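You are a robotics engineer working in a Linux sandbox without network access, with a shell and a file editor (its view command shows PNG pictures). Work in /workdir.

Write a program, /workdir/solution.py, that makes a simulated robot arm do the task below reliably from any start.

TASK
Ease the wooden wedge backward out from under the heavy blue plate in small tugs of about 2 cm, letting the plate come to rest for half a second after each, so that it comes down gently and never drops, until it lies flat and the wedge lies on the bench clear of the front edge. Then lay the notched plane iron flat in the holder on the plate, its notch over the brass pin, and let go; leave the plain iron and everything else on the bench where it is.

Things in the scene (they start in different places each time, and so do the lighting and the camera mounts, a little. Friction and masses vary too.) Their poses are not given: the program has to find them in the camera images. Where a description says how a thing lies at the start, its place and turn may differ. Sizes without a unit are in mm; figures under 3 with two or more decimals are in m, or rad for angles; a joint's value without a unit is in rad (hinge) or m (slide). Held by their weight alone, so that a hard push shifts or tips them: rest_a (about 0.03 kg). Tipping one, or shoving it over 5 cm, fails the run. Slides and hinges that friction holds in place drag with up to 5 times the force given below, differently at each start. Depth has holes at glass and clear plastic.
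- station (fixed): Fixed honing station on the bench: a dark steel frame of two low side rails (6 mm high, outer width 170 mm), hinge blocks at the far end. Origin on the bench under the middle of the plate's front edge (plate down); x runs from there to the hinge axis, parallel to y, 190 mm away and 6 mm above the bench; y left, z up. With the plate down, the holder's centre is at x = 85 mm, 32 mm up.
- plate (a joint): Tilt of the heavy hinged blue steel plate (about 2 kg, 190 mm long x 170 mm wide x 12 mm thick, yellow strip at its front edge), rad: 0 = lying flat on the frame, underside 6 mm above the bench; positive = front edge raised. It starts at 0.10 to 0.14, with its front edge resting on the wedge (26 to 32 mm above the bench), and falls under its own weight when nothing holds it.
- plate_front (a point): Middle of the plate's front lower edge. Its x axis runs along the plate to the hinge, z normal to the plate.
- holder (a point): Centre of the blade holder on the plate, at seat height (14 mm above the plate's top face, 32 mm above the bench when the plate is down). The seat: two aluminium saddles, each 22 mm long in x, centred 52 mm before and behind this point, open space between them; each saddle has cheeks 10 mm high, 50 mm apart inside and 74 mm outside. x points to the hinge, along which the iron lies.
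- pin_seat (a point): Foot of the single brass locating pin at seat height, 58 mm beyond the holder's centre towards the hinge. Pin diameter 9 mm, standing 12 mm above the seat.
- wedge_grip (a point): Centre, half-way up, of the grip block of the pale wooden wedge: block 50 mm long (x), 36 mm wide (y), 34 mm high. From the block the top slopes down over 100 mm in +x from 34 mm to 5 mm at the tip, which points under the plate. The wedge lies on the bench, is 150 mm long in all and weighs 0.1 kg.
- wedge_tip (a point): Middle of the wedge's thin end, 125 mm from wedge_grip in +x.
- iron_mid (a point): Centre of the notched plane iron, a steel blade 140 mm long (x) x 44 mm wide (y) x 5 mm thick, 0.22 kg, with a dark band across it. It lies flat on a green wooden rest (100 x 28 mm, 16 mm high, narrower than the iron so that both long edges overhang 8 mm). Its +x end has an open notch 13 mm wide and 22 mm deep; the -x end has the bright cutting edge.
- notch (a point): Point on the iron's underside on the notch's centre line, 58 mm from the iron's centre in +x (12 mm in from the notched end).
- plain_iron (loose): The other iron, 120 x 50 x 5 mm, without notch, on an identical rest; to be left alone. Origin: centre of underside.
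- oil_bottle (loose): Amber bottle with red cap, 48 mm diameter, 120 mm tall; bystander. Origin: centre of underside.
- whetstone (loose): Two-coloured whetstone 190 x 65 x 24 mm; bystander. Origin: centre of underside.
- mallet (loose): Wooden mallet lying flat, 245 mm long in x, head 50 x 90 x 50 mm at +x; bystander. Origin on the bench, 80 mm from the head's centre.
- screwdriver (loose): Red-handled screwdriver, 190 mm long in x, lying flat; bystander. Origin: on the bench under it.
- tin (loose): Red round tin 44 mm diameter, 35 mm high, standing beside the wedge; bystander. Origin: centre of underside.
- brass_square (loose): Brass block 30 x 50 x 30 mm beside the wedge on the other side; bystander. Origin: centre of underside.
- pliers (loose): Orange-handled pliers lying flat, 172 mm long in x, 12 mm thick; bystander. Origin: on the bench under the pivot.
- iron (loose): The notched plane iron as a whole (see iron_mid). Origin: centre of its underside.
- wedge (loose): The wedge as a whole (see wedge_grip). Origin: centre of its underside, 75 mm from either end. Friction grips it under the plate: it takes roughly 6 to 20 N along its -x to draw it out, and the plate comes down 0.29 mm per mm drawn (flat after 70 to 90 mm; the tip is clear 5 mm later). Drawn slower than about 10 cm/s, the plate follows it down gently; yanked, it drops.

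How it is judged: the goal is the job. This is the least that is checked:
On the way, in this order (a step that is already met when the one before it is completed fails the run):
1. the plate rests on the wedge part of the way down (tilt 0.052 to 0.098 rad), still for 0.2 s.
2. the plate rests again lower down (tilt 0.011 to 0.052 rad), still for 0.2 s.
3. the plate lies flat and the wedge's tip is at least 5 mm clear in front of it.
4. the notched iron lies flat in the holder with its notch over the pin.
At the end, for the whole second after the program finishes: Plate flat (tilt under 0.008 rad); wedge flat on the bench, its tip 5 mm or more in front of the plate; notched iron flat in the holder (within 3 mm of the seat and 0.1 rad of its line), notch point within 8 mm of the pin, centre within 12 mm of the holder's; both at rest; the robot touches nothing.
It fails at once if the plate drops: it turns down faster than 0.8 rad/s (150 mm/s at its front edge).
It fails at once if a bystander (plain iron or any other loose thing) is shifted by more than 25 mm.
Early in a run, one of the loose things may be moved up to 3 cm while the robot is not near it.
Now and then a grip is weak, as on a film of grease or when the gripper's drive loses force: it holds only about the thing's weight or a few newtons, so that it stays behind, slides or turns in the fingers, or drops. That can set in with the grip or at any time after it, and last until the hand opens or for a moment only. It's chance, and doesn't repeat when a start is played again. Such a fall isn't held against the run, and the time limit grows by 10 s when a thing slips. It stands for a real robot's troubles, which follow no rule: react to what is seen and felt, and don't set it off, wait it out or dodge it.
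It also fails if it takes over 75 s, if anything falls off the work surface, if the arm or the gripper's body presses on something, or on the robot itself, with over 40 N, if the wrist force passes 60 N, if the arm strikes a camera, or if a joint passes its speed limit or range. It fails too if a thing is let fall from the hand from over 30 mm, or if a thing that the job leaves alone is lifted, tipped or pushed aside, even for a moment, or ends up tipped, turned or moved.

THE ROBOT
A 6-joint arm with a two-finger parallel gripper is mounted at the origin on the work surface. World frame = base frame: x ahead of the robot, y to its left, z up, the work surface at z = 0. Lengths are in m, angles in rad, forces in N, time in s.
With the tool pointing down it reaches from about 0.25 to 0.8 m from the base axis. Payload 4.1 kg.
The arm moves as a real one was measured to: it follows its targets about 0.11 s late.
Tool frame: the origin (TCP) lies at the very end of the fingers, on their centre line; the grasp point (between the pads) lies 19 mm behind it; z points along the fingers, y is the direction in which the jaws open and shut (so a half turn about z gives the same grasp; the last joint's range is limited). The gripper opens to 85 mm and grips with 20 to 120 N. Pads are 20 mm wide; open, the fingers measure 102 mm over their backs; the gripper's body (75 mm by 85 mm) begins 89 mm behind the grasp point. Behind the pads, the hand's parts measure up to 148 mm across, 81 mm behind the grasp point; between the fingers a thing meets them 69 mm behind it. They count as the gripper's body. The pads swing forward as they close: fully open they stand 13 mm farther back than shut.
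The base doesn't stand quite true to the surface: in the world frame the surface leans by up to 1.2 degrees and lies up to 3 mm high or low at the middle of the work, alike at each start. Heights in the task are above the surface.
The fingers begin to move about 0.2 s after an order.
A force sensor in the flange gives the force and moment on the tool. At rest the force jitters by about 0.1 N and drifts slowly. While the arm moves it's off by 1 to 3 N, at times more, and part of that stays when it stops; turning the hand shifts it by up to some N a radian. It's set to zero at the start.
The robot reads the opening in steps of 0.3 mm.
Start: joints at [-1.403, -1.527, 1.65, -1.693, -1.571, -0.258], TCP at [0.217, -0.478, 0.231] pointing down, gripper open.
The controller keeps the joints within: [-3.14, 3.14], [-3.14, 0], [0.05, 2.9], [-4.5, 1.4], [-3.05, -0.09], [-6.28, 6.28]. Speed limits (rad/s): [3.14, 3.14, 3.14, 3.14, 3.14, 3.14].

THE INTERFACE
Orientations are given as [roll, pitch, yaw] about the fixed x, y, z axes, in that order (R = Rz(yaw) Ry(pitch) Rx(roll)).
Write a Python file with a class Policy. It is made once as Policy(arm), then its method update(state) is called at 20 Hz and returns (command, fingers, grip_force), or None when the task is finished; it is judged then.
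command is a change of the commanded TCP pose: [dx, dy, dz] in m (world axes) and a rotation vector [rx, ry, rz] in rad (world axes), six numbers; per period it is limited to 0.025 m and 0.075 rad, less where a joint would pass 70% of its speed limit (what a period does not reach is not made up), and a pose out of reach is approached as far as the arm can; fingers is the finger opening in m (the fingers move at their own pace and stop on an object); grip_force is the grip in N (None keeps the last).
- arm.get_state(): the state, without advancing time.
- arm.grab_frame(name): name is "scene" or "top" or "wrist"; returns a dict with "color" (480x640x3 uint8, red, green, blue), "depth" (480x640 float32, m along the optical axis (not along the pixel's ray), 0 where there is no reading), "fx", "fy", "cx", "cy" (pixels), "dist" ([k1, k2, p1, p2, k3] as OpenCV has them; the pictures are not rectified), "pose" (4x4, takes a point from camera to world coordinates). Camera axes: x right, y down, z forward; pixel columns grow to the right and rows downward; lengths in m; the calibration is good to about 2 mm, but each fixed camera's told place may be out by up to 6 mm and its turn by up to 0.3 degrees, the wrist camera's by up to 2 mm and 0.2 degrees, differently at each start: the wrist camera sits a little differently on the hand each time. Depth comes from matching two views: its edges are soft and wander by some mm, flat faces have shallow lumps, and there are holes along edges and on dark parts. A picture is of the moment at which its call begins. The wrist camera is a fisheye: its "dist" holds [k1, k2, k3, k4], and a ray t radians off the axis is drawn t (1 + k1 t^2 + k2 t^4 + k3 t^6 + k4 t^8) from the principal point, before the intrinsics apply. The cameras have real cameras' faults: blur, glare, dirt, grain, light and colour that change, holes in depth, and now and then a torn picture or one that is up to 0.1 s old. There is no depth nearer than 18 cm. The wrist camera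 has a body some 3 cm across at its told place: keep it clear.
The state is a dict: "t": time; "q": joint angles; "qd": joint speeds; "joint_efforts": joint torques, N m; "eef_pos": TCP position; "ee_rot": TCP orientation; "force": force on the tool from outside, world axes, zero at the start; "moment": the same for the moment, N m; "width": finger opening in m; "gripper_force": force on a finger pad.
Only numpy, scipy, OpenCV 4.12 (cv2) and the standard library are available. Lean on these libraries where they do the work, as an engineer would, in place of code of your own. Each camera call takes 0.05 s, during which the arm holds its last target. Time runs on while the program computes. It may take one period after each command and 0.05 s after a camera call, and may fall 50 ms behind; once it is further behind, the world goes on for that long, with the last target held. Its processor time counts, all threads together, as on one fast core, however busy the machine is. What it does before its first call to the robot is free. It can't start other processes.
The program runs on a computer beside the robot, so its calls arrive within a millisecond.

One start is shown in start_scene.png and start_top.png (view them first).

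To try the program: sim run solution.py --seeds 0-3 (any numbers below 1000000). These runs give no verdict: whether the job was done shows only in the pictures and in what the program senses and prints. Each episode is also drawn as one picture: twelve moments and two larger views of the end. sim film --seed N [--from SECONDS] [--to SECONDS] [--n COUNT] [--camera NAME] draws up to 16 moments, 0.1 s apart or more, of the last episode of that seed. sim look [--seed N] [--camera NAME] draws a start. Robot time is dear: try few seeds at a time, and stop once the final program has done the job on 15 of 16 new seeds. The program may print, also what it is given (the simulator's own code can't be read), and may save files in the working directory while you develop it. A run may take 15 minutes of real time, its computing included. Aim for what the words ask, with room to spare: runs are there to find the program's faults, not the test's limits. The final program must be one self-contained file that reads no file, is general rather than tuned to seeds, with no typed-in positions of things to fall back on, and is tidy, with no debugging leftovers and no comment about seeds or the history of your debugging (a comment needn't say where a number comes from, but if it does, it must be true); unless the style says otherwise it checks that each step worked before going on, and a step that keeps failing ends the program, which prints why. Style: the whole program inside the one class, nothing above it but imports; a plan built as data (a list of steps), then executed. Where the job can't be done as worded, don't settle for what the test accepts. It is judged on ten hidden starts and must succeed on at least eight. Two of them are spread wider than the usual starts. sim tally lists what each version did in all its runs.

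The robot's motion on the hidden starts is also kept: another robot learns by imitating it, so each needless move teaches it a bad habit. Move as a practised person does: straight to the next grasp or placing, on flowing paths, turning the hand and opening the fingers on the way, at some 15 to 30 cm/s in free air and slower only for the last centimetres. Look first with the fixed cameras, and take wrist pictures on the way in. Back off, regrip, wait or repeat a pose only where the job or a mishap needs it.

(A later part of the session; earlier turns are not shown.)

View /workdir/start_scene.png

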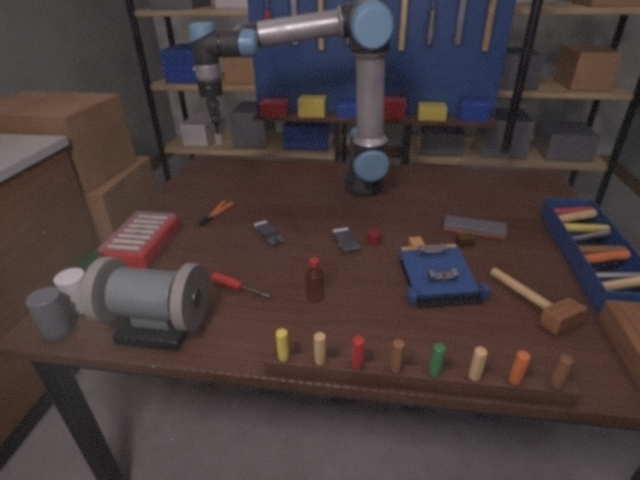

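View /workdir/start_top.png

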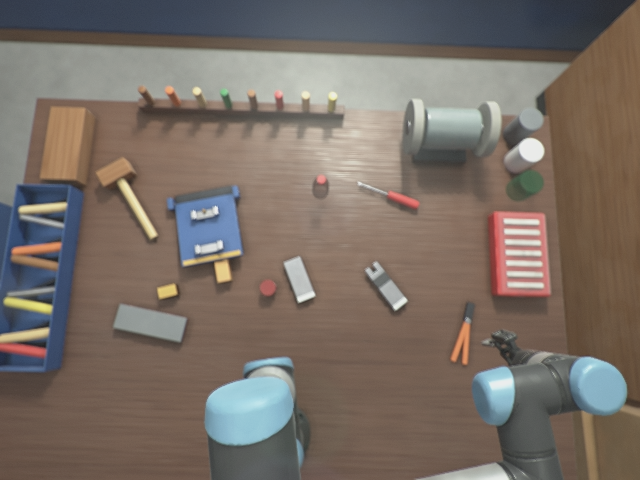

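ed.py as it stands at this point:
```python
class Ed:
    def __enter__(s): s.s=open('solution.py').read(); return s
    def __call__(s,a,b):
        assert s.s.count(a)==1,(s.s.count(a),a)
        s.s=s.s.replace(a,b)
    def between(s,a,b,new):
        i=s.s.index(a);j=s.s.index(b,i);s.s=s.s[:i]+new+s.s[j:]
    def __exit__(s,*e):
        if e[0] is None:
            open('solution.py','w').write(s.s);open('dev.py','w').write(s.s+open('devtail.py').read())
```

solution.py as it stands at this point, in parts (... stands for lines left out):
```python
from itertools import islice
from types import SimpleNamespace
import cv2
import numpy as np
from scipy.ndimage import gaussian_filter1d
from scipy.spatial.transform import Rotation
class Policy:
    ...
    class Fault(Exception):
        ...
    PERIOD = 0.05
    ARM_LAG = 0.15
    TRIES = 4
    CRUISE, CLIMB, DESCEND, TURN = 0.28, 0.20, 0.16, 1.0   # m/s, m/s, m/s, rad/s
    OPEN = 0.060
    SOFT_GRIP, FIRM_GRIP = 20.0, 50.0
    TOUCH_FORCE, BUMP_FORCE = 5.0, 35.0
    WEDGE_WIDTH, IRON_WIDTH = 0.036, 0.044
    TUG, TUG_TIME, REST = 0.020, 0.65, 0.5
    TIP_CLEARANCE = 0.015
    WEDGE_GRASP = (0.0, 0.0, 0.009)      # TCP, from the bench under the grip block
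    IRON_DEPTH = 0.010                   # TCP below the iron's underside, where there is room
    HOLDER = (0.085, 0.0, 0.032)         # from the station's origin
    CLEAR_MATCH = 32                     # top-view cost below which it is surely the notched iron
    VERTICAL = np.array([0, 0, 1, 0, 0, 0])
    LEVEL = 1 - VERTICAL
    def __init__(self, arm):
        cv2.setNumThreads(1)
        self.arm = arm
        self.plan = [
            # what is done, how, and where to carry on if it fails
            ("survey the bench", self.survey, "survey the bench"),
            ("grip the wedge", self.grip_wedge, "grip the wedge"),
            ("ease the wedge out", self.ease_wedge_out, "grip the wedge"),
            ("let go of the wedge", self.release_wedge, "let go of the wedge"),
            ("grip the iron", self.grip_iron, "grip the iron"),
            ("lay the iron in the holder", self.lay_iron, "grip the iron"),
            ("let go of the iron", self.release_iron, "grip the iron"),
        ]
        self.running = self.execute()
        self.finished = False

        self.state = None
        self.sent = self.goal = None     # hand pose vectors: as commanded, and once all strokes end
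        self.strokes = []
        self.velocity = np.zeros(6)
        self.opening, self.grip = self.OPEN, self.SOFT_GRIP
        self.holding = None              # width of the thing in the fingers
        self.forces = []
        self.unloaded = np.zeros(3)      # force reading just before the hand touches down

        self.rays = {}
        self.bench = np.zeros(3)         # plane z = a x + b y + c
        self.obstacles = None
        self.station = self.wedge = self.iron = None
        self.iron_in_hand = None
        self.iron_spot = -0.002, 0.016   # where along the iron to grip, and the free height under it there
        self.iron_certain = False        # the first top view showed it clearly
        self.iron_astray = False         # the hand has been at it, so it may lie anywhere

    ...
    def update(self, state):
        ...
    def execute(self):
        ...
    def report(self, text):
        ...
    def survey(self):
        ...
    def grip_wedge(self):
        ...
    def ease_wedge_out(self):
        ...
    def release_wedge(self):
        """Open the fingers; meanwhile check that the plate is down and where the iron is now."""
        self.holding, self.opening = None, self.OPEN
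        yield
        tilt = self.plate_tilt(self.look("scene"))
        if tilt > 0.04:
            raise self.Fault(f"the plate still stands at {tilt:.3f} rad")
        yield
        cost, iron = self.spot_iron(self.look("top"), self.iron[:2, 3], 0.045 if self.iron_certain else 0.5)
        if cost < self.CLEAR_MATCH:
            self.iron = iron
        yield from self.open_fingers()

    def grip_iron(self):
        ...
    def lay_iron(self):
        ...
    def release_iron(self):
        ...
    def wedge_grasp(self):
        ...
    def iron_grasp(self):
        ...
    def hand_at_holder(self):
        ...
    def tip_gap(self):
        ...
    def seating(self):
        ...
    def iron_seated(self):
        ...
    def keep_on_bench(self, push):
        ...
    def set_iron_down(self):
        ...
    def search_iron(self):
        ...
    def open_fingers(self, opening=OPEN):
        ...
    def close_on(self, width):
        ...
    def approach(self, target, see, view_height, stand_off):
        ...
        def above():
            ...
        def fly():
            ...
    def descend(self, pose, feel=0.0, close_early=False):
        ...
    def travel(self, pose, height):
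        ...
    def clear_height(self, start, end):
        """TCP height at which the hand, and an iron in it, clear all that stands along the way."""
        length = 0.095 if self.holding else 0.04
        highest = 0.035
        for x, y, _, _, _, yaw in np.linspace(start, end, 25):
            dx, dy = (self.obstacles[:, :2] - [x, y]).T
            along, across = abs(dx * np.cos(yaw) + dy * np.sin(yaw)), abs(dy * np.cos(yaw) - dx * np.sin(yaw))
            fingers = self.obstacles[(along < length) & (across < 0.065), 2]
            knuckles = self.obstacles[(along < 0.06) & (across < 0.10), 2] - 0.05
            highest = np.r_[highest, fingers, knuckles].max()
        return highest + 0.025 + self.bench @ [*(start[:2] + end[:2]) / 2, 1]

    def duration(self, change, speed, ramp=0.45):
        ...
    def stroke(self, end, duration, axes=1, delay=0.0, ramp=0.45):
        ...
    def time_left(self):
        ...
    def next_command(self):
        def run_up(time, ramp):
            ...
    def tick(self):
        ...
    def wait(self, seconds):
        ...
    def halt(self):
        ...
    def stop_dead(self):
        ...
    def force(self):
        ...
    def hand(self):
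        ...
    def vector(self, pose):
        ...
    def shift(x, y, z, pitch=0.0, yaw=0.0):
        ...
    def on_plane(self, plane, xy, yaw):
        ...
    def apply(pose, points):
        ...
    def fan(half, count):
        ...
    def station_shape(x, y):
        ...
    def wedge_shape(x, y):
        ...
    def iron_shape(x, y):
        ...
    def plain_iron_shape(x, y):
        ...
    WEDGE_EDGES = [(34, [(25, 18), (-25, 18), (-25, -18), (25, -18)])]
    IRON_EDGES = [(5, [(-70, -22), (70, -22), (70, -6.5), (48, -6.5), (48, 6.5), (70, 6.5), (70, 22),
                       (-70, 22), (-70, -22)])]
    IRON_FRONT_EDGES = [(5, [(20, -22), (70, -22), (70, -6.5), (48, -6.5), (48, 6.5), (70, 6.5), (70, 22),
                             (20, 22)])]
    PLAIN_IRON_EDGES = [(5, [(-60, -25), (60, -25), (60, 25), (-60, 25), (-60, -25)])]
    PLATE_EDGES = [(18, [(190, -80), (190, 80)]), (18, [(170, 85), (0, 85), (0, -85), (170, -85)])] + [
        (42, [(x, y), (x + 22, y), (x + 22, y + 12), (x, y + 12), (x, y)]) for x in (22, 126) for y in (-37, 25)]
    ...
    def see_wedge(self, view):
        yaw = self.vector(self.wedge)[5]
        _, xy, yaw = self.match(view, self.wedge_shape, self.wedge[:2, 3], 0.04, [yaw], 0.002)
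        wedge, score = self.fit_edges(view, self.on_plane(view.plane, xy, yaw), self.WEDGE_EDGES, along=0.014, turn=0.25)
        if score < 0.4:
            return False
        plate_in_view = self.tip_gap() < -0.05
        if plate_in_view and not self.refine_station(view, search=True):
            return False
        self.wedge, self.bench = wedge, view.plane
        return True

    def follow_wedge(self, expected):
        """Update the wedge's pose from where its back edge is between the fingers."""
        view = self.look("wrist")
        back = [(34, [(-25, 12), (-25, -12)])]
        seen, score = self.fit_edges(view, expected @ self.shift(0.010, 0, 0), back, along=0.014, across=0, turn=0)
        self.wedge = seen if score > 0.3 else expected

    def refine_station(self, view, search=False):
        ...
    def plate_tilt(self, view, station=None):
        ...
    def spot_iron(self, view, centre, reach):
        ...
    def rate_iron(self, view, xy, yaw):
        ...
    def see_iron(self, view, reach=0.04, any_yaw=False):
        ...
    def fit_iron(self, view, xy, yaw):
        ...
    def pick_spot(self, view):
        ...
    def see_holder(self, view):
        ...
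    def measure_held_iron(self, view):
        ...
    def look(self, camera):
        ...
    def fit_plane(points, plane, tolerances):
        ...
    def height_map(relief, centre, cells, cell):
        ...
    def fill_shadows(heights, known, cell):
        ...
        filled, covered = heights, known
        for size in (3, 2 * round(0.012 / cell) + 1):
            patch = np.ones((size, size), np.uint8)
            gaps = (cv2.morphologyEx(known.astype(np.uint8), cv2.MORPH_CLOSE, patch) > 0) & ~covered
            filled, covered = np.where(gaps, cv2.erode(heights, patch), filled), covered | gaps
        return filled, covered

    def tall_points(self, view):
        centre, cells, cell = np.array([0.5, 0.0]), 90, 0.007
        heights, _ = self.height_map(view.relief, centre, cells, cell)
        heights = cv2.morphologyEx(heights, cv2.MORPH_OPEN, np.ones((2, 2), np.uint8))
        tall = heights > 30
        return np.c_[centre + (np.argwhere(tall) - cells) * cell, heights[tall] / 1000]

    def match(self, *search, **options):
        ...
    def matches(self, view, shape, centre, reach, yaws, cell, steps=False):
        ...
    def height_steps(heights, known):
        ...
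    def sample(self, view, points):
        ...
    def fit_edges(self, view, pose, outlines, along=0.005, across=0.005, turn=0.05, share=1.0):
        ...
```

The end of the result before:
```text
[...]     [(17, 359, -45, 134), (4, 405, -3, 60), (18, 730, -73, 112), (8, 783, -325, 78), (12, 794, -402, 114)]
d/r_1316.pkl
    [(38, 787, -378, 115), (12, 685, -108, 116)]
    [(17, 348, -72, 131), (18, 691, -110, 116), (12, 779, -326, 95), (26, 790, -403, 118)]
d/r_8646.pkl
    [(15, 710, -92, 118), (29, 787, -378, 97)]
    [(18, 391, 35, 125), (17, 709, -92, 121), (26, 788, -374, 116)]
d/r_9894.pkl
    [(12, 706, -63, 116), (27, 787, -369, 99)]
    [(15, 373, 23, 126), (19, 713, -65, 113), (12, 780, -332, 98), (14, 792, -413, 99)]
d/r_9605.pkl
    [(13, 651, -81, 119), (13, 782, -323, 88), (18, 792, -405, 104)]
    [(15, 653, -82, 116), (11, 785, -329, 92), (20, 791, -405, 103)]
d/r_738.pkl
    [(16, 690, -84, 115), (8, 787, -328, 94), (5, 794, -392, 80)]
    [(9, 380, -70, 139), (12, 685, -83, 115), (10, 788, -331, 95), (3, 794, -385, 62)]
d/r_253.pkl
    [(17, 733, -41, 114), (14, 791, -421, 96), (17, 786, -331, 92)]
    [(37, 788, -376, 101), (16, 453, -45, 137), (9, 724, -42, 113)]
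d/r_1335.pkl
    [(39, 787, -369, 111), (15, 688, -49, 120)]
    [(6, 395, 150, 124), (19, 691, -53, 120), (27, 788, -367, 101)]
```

```bash
cd /workdir; python3 - <<'E'
from ed import Ed
with Ed() as r:
    r("length = 0.095 if","length = 0.11 if")
    r.between('        """Open the fingers; meanwhile','        if cost < self.CLEAR_MATCH:\n            self.iron = iron','''        """Open the fingers; meanwhile check that the plate is down and whether things have moved."""
        self.holding, self.opening = None, self.OPEN
        yield
        if all(self.plate_tilt(self.look("scene")) > 0.04 for _ in range(2)):
            raise self.Fault("the plate is not down")
        yield
        view = self.look("top")
        tall = self.tall_points(view)
        self.obstacles = np.r_[self.obstacles, tall[np.linalg.norm(tall[:, :2] - self.goal[:2], axis=1) > 0.15]]
        cost, iron = self.spot_iron(view, self.iron[:2, 3], 0.045 if self.iron_certain else 0.5)
''')
    r('self.release_wedge, "let go of the wedge")','self.release_wedge, "grip the wedge")')
    r("seen if score > 0.3 else","seen if score > 0.2 else")
    r("        wedge, score = self.fit_edges(view, self.on_plane(view.plane, xy, yaw), self.WEDGE_EDGES,","        rough = self.on_plane(view.plane, xy, yaw)\n        wedge, score = self.fit_edges(view, rough, self.WEDGE_EDGES,")
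    r('''    def tall_points(self, view):
''','''    def tall_points(self, view):
        """Places and heights of all that stands over 30 mm high."""
''')
E
awk 'length>120' solution.py; sed -n 405,625p solution.py; sim run solution.py --seeds 200-207
```

```text
        change = (end - self.goal) * axes
        self.goal = self.goal + change
        self.strokes.append(SimpleNamespace(change=change, time=-delay, duration=duration,
                                            ramp=min(ramp, duration / 2)))

    def time_left(self):
        return max([stroke.duration - stroke.time for stroke in self.strokes], default=0.0)

    def next_command(self):
        def run_up(time, ramp):
            eased = np.clip(time, 0, ramp)
            return (eased - ramp / np.pi * np.sin(np.pi * eased / ramp)) / 2 + max(0, time - ramp)

        for stroke in self.strokes:
            stroke.time += self.PERIOD
        self.strokes = [stroke for stroke in self.strokes if stroke.time < stroke.duration - 1e-9]
        target = self.goal.copy()
        for stroke in self.strokes:
            span = stroke.duration - stroke.ramp
            done = (run_up(stroke.time, stroke.ramp) - run_up(stroke.time - span, stroke.ramp)) / span
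            target -= stroke.change * (1 - done)
        step = target - self.sent
        step /= max(1, np.linalg.norm(step[:3]) / 0.02, np.linalg.norm(step[3:]) / 0.06)
        before, self.sent = self.sent, self.sent + step
        turn = Rotation.from_euler("xyz", self.sent[3:]) * Rotation.from_euler("xyz", before[3:]).inv()
        self.velocity = step / self.PERIOD
        return np.r_[step[:3], turn.as_rotvec()]

    def tick(self):
        """Let one period pass, watching the grip and the wrist force."""
        yield
        if self.holding and self.state["width"] < self.holding - 0.009:
            if self.holding == self.IRON_WIDTH:
                self.iron = self.hand() @ self.iron_in_hand
            self.holding = None
            raise self.Fault("it slipped out of the fingers")
        if np.linalg.norm(self.forces[-2:], axis=1).min() > self.BUMP_FORCE:
            self.stop_dead()
            raise self.Fault("the hand met something")

    def wait(self, seconds):
        for _ in range(round(seconds / self.PERIOD)):
            yield from self.tick()

    def halt(self):
        """Brake to a stop."""
        if self.strokes:
            self.strokes.clear()
            self.goal = self.sent.copy()
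        velocity = self.velocity
        for share in (0.75, 0.5, 0.25):
            self.goal += velocity * share * self.PERIOD
            yield

    def stop_dead(self):
        """Drop all moves and take the target back to where the lagging hand is."""
        self.strokes.clear()
        self.goal = np.r_[self.state["eef_pos"], self.sent[3:]]
        self.velocity = np.zeros(6)

    def force(self):
        return np.mean(self.forces, axis=0)

    # ------------------------------------------------------------------ poses

    def hand(self):
        pose = self.shift(*self.state["eef_pos"])
        pose[:3, :3] = Rotation.from_euler("xyz", self.state["ee_rot"]).as_matrix() @ np.diag([1, -1, -1])
        return pose

    def vector(self, pose):
        """Position, roll, pitch and yaw; the yaw is the turn nearest the hand's that the wrist allows."""
        angles = Rotation.from_matrix(pose[:3, :3]).as_euler("xyz")
        if self.goal is not None:
            angles[2] += 2 * np.pi * np.round((np.clip(self.goal[5], -1.5, 1.5) - angles[2]) / (2 * np.pi))
        return np.r_[pose[:3, 3], angles]

    @staticmethod
    def shift(x, y, z, pitch=0.0, yaw=0.0):
        pose = np.eye(4)
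        pose[:3, :3] = Rotation.from_euler("yz", [pitch, yaw]).as_matrix()
        pose[:3, 3] = x, y, z
        return pose

    def on_plane(self, plane, xy, yaw):
        up = np.array([-plane[0], -plane[1], 1])
        ahead = np.array([np.cos(yaw), np.sin(yaw), plane @ [np.cos(yaw), np.sin(yaw), 0]])
        axes = np.column_stack([ahead, np.cross(up, ahead), up])
        pose = self.shift(*xy, plane @ [*xy, 1])
        pose[:3, :3] = axes / np.linalg.norm(axes, axis=0)
        return pose

    @staticmethod
    def apply(pose, points):
        return points @ pose[:3, :3].T + pose[:3, 3]

    @staticmethod
    def fan(half, count):
        return np.linspace(-half, half, count)

    # ------------------------------------------------------------------ shapes (mm)

    @staticmethod
    def station_shape(x, y):
        """Heights about the plate's middle, and where they count."""
        x, y = x + 95, abs(y)
        saddles = (abs(abs(x - 85) - 52) < 11) * (y < 37) * (14 + 10 * (y > 25))
        heights = (x > 0) * (x < 190) * (y < 85) * (18 + 0.12 * (190 - x) + saddles)
        return heights, (x > -15) & (x < 185) & (y < 100) & ~((x < 0) & (y < 55)) & ~((x > 170) & (y > 85))

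    @staticmethod
    def wedge_shape(x, y):
        return 34.0 * (x > -25) * (abs(y) < 18), (x > -40) & (x < 22) & (abs(y) < 34)

    @staticmethod
    def iron_shape(x, y):
        blade = (abs(x) < 70) & (abs(y) < 22) & ~((x > 48) & (abs(y) < 6.5))
        return 21.0 * blade, (abs(x) < 82) & (abs(y) < 34)

    @staticmethod
    def plain_iron_shape(x, y):
        return 21.0 * (abs(x) < 60) * (abs(y) < 25), (abs(x) < 82) & (abs(y) < 34)

    # Edges of top faces: (height, corners in counter-clockwise order).
    WEDGE_EDGES = [(34, [(25, 18), (-25, 18), (-25, -18), (25, -18)])]
    IRON_EDGES = [(5, [(-70, -22), (70, -22), (70, -6.5), (48, -6.5), (48, 6.5), (70, 6.5), (70, 22),
                       (-70, 22), (-70, -22)])]
    IRON_FRONT_EDGES = [(5, [(20, -22), (70, -22), (70, -6.5), (48, -6.5), (48, 6.5), (70, 6.5), (70, 22),
                             (20, 22)])]
    PLAIN_IRON_EDGES = [(5, [(-60, -25), (60, -25), (60, 25), (-60, 25), (-60, -25)])]
    PLATE_EDGES = [(18, [(190, -80), (190, 80)]), (18, [(170, 85), (0, 85), (0, -85), (170, -85)])] + [
        (42, [(x, y), (x + 22, y), (x + 22, y + 12), (x, y + 12), (x, y)]) for x in (22, 126) for y in (-37, 25)]

    # ------------------------------------------------------------------ finding things

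    def see_wedge(self, view):
        yaw = self.vector(self.wedge)[5]
        _, xy, yaw = self.match(view, self.wedge_shape, self.wedge[:2, 3], 0.04, [yaw], 0.002)
        rough = self.on_plane(view.plane, xy, yaw)
        wedge, score = self.fit_edges(view, rough, self.WEDGE_EDGES, along=0.014, turn=0.25)
        if score < 0.4:
            return False
        plate_in_view = self.tip_gap() < -0.05
        if plate_in_view and not self.refine_station(view, search=True):
            return False
        self.wedge, self.bench = wedge, view.plane
        return True

    def follow_wedge(self, expected):
        """Update the wedge's pose from where its back edge is between the fingers."""
        view = self.look("wrist")
        back = [(34, [(-25, 12), (-25, -12)])]
        seen, score = self.fit_edges(view, expected @ self.shift(0.010, 0, 0), back, along=0.014, across=0, turn=0)
        self.wedge = seen if score > 0.2 else expected

    def refine_station(self, view, search=False):
        yaw = self.vector(self.station)[5]
        station = self.on_plane(view.plane, self.station[:2, 3], yaw)
        if search:
            middle = (station @ self.shift(0.095, 0, 0))[:2, 3]
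            _, xy, yaw = self.match(view, self.station_shape, middle, 0.03, yaw + self.fan(0.06, 5), 0.003, steps=True)
            station = self.on_plane(view.plane, xy, yaw) @ self.shift(-0.095, 0, 0)
        hinge = self.shift(0.19, 0, 0.006)
        tilted = hinge @ self.shift(0, 0, 0, pitch=self.plate_tilt(view, station)) @ np.linalg.inv(hinge)
        plate, score = self.fit_edges(view, station @ tilted, self.PLATE_EDGES, turn=0.03, share=0.4)
        if score < 0.2:
            return False
        station = self.vector(plate @ np.linalg.inv(tilted))
        self.station = self.on_plane(view.plane, station[:2], station[5])
        return True

    def plate_tilt(self, view, station=None):
        """The plate's tilt, from the height of its bare top beside the holder."""
        x, y, _ = self.apply(np.linalg.inv(self.station if station is None else station), view.points).T
        bare = (x > 0.015) & (x < 0.11) & (abs(abs(y) - 0.06) < 0.015)
        if bare.sum() < 30:
            return 0.0
        return np.arctan(np.median((view.relief[bare, 2] - 0.018) / (0.19 - x[bare])))

    def spot_iron(self, view, centre, reach):
        """Cost and pose of what looks most like the notched iron in a top view."""
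        guesses = self.matches(view, self.iron_shape, centre, reach, np.arange(0, np.pi, np.pi / 16), 0.007)
        return min((self.rate_iron(view, xy, yaw) for _, xy, yaw in islice(guesses, 5 if reach > 0.1 else 1)),
                   key=lambda fit: fit[0])

    def rate_iron(self, view, xy, yaw):
        """Best notched iron near xy in a top view: its cost (low if unlike the plain iron) and pose."""
        _, xy, yaw = self.match(view, self.iron_shape, xy, 0.02, yaw + self.fan(0.2, 5), 0.005)
        yaws = yaw + self.fan(0.1, 5)
        plain, _, _ = self.match(view, self.plain_iron_shape, xy, 0.015, yaws, 0.003)
        band = np.array([(x, y, 0.005) for x in (0.016, 0.022, 0.028) for y in (-0.01, 0, 0.01)])
        options = []
        for flip in (0, np.pi):
            cost, at, heading = self.match(view, self.iron_shape, xy, 0.012, yaws + flip, 0.003)
            pose = self.on_plane(view.plane, at, heading) @ self.shift(0, 0, 0.016)
            dark, bare = (self.sample(view, self.apply(pose, band * [side, 1, 1])[None])[0].mean() for side in (1, -1))
            options.append((2 * cost - plain - 40 * (bare - dark) / (bare + dark + 1), pose))
        return min(options, key=lambda option: option[0])

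    def see_iron(self, view, reach=0.04, any_yaw=False):
        """Find the iron in a wrist view, at whatever height and slant it lies."""
        xy, yaw = self.iron[:2, 3], self.vector(self.iron)[5]
        yaws = np.linspace(0, np.pi, 48, endpoint=False) if any_yaw else yaw + self.fan(0.24, 9)
        fits = []
        for _, xy, yaw in islice(self.matches(view, self.iron_shape, xy, reach, yaws, 0.003, steps=True),
                                 8 if any_yaw else 2):
            fits.append(self.fit_iron(view, xy, yaw))
            if fits[-1][1] > 0.55:
                break
        iron, score = max(fits, key=lambda fit: fit[1])
        if score < 0.38:
            return False
        self.iron, self.bench = iron, view.plane
        self.iron_spot = self.pick_spot(view)
        return True

    def fit_iron(self, view, xy, yaw):
        """Fit the iron's top face and then its outline, either way round; returns pose and score."""
        x, y, _ = self.apply(np.linalg.inv(self.shift(*xy, 0, yaw=yaw)), view.points).T
        face = view.points[(abs(x) < 0.044) & (abs(y) < 0.016)]
        if len(face) < 100:
seed 200: ran (19.93 s, 0.28 s of it while the program computed)
  peaks (forces smoothed over 0.04 s; joint_speed as a share of its limit): {'wrist_N': 19.55, 'joint_speed': 0.25}
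  printed:
     18.6 s  iron seated: notch -0.4 mm along and 0.1 mm across from the pin, 0.1 mm high, 0.004 rad off
     18.6 s  done
seed 201: ran (20.02 s, 0.23 s of it while the program computed)
  peaks (forces smoothed over 0.04 s; joint_speed as a share of its limit): {'wrist_N': 16.56, 'joint_speed': 0.24}
  printed:
     18.7 s  iron seated: notch -0.9 mm along and -0.2 mm across from the pin, 0.2 mm high, 0.016 rad off
     18.7 s  done
seed 202: ran (21.65 s, 0.25 s of it while the program computed)
  peaks (forces smoothed over 0.04 s; joint_speed as a share of its limit): {'wrist_N': 16.78, 'joint_speed': 0.25}
  printed:
     20.3 s  iron seated: notch -0.5 mm along and -0.4 mm across from the pin, 0.1 mm high, 0.002 rad off
     20.3 s  done
seed 203: ran (20.72 s, 0.47 s of it while the program computed)
  peaks (forces smoothed over 0.04 s; joint_speed as a share of its limit): {'wrist_N': 14.82, 'joint_speed': 0.28}
  printed:
     19.4 s  iron seated: notch -0.1 mm along and -0.2 mm across from the pin, 0.1 mm high, 0.010 rad off
     19.4 s  done
seed 204: ran (22.11 s, 0.26 s of it while the program computed)
  peaks (forces smoothed over 0.04 s; joint_speed as a share of its limit): {'wrist_N': 13.52, 'joint_speed': 0.24}
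  printed:
     20.8 s  iron seated: notch -0.4 mm along and -0.3 mm across from the pin, 0.2 mm high, 0.004 rad off
     20.8 s  done
seed 205: ran (21.94 s, 0.19 s of it while the program computed)
  peaks (forces smoothed over 0.04 s; joint_speed as a share of its limit): {'wrist_N': 15.75, 'joint_speed': 0.25}
  printed:
     20.6 s  iron seated: notch -0.3 mm along and -0.1 mm across from the pin, -0.1 mm high, 0.004 rad off
     20.6 s  done
seed 206: ran (21.0 s, 0.45 s of it while the program computed)
  peaks (forces smoothed over 0.04 s; joint_speed as a share of its limit): {'wrist_N': 17.56, 'joint_speed': 0.24}
  printed:
     19.6 s  iron seated: notch -0.3 mm along and 0.2 mm across from the pin, 0.0 mm high, 0.010 rad off
     19.6 s  done
seed 207: ran (20.17 s, 0.27 s of it while the program computed)
  peaks (forces smoothed over 0.04 s; joint_speed as a share of its limit): {'wrist_N': 15.83, 'joint_speed': 0.23}
  printed:
     18.8 s  iron seated: notch -0.2 mm along and -0.1 mm across from the pin, 0.1 mm high, 0.016 rad off
     18.8 s  done
seed 200 drawn, picture: /workdir/pics/film_40_200.png
seed 201 drawn, picture: /workdir/pics/film_40_201.png
seed 202 drawn, picture: /workdir/pics/film_40_202.png
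seed 203 drawn, picture: /workdir/pics/film_40_203.png
seed 204 drawn, picture: /workdir/pics/film_40_204.png
seed 205 drawn, picture: /workdir/pics/film_40_205.png
seed 206 drawn, picture: /workdir/pics/film_40_206.png
seed 207 drawn, picture: /workdir/pics/film_40_207.png
8 run
```

```bash
cd /workdir; sim run solution.py --seeds 208-215 | grep -v drawn; sim tally | tail -2; python3 - <<'E'
import cv2,numpy as np,glob
im=[cv2.imread(glob.glob(f'pics/film_*_{s}.png')[0])[675:,:600][40:400,100:500] for s in range(200,216)]
cv2.imwrite('pics/c.png',np.vstack([np.hstack(im[i:i+4]) for i in range(0,16,4)]))
E
```

View /workdir/pics/c.png

```text
seed 208: ran (20.57 s, 0.37 s of it while the program computed)
  peaks (forces smoothed over 0.04 s; joint_speed as a share of its limit): {'wrist_N': 14.75, 'joint_speed': 0.22}
  printed:
     19.2 s  iron seated: notch -0.1 mm along and -0.6 mm across from the pin, 0.2 mm high, 0.000 rad off
     19.2 s  done
seed 209: ran (22.35 s, 0.4 s of it while the program computed)
  peaks (forces smoothed over 0.04 s; joint_speed as a share of its limit): {'wrist_N': 14.99, 'joint_speed': 0.21}
  printed:
      5.8 s  the wedge slipped 20 mm; taking a new grip
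     21.0 s  iron seated: notch -0.8 mm along and -0.2 mm across from the pin, 0.2 mm high, 0.012 rad off
     21.0 s  done
seed 210: ran (20.1 s, 0.35 s of it while the program computed)
  peaks (forces smoothed over 0.04 s; joint_speed as a share of its limit): {'wrist_N': 15.46, 'joint_speed': 0.24}
  printed:
     18.8 s  iron seated: notch -0.7 mm along and -0.0 mm across from the pin, 0.3 mm high, 0.004 rad off
     18.8 s  done
seed 211: ran (22.22 s, 0.42 s of it while the program computed)
  peaks (forces smoothed over 0.04 s; joint_speed as a share of its limit): {'wrist_N': 15.8, 'joint_speed': 0.26}
  printed:
     20.9 s  iron seated: notch -0.7 mm along and -0.4 mm across from the pin, -0.0 mm high, 0.012 rad off
     20.9 s  done
seed 212: ran (23.18 s, 0.18 s of it while the program computed)
  peaks (forces smoothed over 0.04 s; joint_speed as a share of its limit): {'wrist_N': 14.39, 'joint_speed': 0.22}
  printed:
      5.5 s  the wedge slipped 18 mm; taking a new grip
     21.8 s  iron seated: notch -1.2 mm along and -0.0 mm across from the pin, 0.1 mm high, 0.002 rad off
     21.8 s  done
seed 213: ran (20.86 s, 0.31 s of it while the program computed)
  peaks (forces smoothed over 0.04 s; joint_speed as a share of its limit): {'wrist_N': 13.42, 'joint_speed': 0.23}
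  printed:
     19.5 s  iron seated: notch -1.2 mm along and 0.0 mm across from the pin, 0.2 mm high, 0.012 rad off
     19.5 s  done
seed 214: ran (22.79 s, 0.34 s of it while the program computed)
  peaks (forces smoothed over 0.04 s; joint_speed as a share of its limit): {'wrist_N': 14.74, 'joint_speed': 0.27}
  printed:
     21.4 s  iron seated: notch -0.6 mm along and -0.8 mm across from the pin, 0.3 mm high, 0.004 rad off
     21.4 s  done
seed 215: ran (21.35 s, 0.3 s of it while the program computed)
  peaks (forces smoothed over 0.04 s; joint_speed as a share of its limit): {'wrist_N': 12.09, 'joint_speed': 0.22}
  printed:
     20.0 s  iron seated: notch -0.7 mm along and -0.1 mm across from the pin, 0.1 mm high, 0.004 rad off
     20.0 s  done
8 run
version 11, solution.py: 8 runs, on seeds 100-107; peak wrist force 18 N, highest fall 0 mm, largest shift of a thing to be left alone 0 mm
version 12, solution.py as it stands: 16 runs, on seeds 200-215; peak wrist force 20 N, highest fall 0 mm, largest shift of a thing to be left alone 17 mm
```

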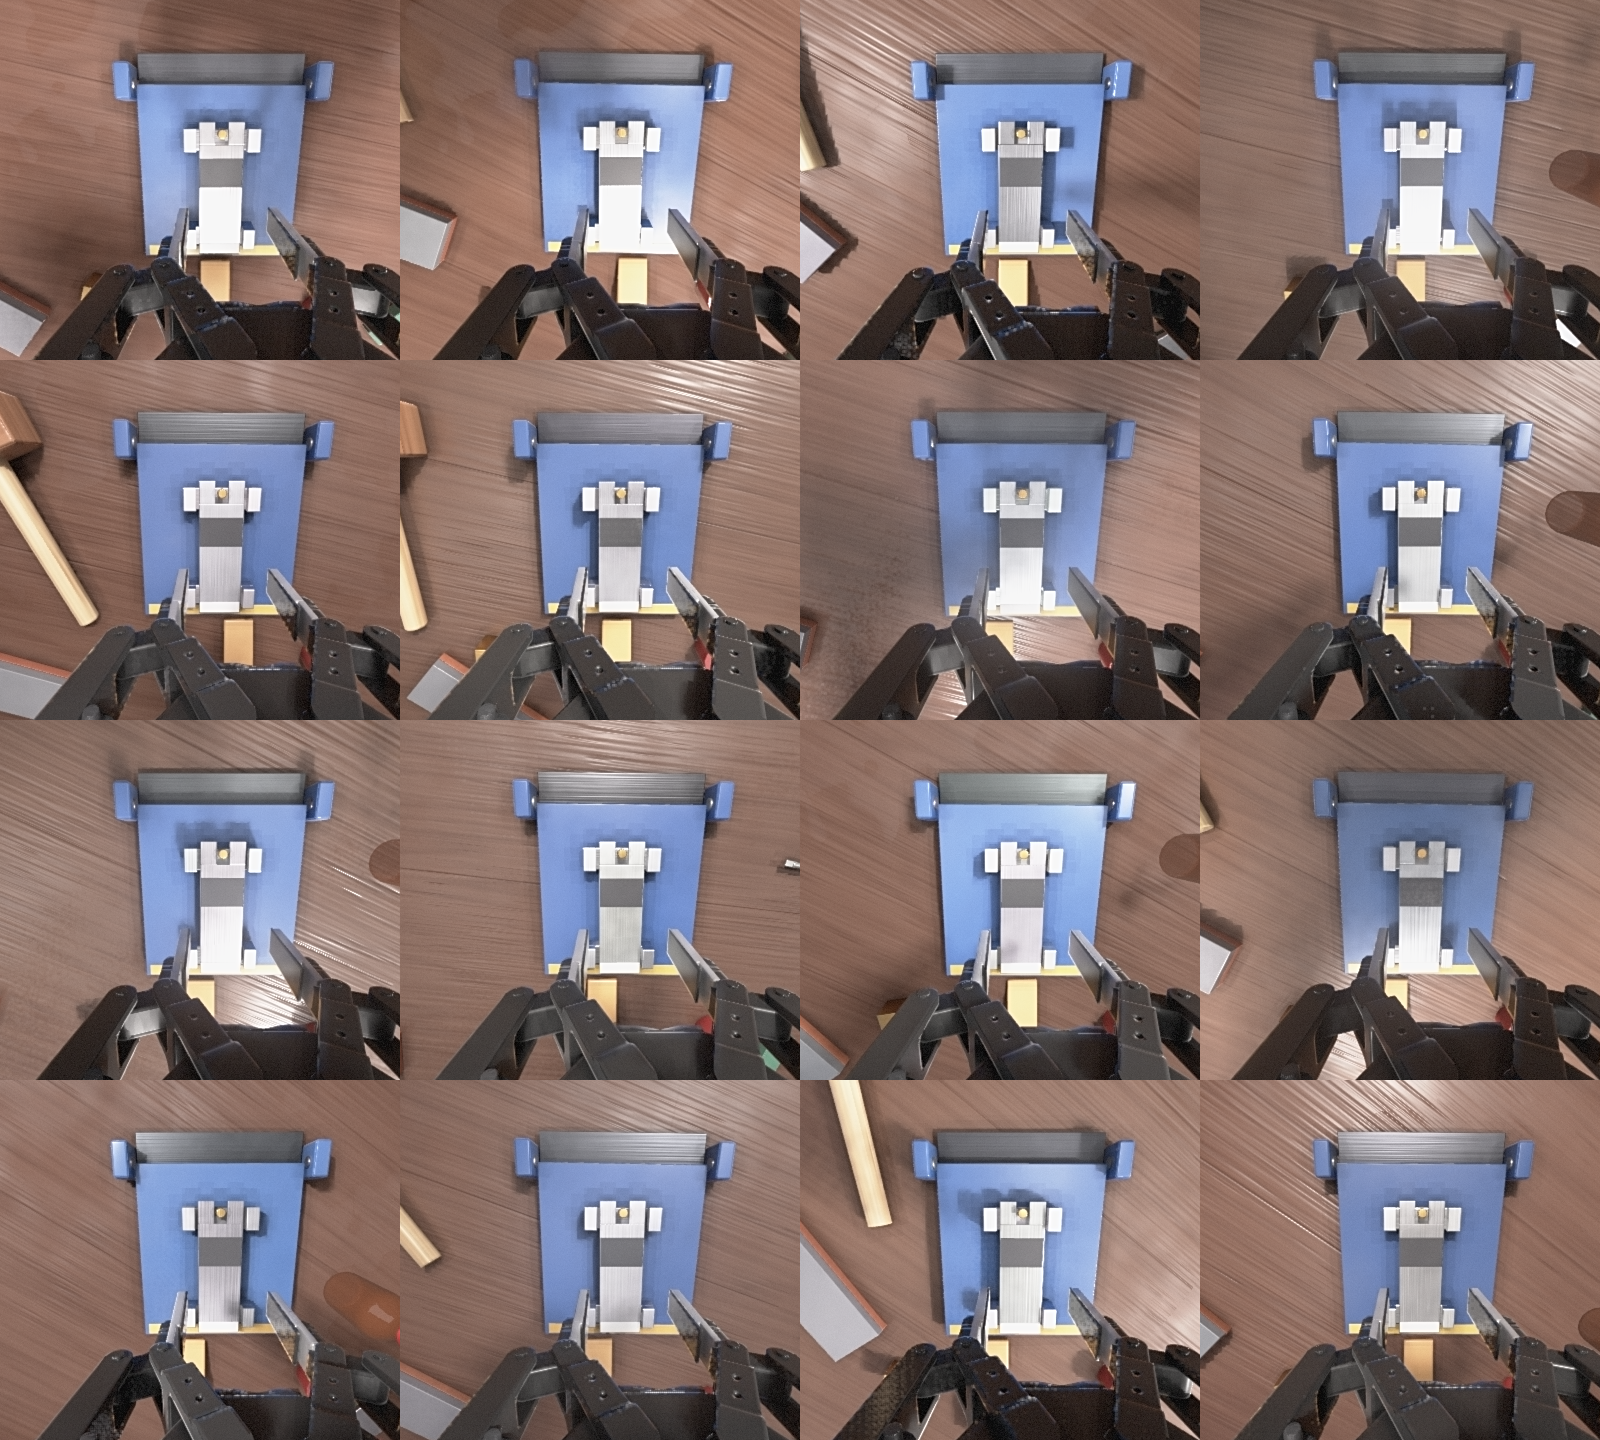

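```bash
cd /workdir; for s in $(seq 200 215); do sim film --seed $s --camera top --n 4; done; python3 -c "
import cv2,glob;print([cv2.imread(f).shape for f in glob.glob('pics/part_*_200.png')])"; sim tally
```

```text
picture: /workdir/pics/part_1_200.png
picture: /workdir/pics/part_2_201.png
picture: /workdir/pics/part_3_202.png
picture: /workdir/pics/part_4_203.png
picture: /workdir/pics/part_5_204.png
picture: /workdir/pics/part_6_205.png
picture: /workdir/pics/part_7_206.png
picture: /workdir/pics/part_8_207.png
picture: /workdir/pics/part_9_208.png
picture: /workdir/pics/part_10_209.png
picture: /workdir/pics/part_11_210.png
picture: /workdir/pics/part_12_211.png
picture: /workdir/pics/part_13_212.png
picture: /workdir/pics/part_14_213.png
picture: /workdir/pics/part_15_214.png
picture: /workdir/pics/part_16_215.png
[(900, 1200, 3)]
version 1, cap.py: 6 runs, on seeds 0-5; peak wrist force 0 N, highest fall 0 mm, largest shift of a thing to be left alone 0 mm
version 2, p0.py: 4 runs, on seeds 0-3; peak wrist force 2 N, highest fall 0 mm, largest shift of a thing to be left alone 0 mm
version 3, dev.py: 2 runs, on seeds 0-1; peak wrist force 16 N, highest fall 0 mm, largest shift of a thing to be left alone 0 mm
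version 4, dev.py: 4 runs, on seeds 2-5; peak wrist force 18 N, highest fall 0 mm, largest shift of a thing to be left alone 0 mm
version 5, tA.py: 2 runs, on seeds 6-7; peak wrist force 15 N, highest fall 100 mm, largest shift of a thing to be left alone 0 mm
version 6, tB.py: 2 runs, on seeds 8-9; peak wrist force 24 N, highest fall 51 mm, largest shift of a thing to be left alone 0 mm
version 7, tA.py: 1 runs, on seeds 6; peak wrist force 27 N, highest fall 100 mm, largest shift of a thing to be left alone 0 mm
version 8, tB.py: 1 runs, on seeds 10; peak wrist force 16 N, highest fall 0 mm, largest shift of a thing to be left alone 0 mm
version 9, tA.py: 1 runs, on seeds 11; peak wrist force 19 N, highest fall 0 mm, largest shift of a thing to be left alone 0 mm
version 10, tB.py: 1 runs, on seeds 12; peak wrist force 32 N, highest fall 0 mm, largest shift of a thing to be left alone 0 mm
version 11, solution.py: 8 runs, on seeds 100-107; peak wrist force 18 N, highest fall 0 mm, largest shift of a thing to be left alone 0 mm
version 12, solution.py as it stands: 16 runs, on seeds 200-215; peak wrist force 20 N, highest fall 0 mm, largest shift of a thing to be left alone 17 mm
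```

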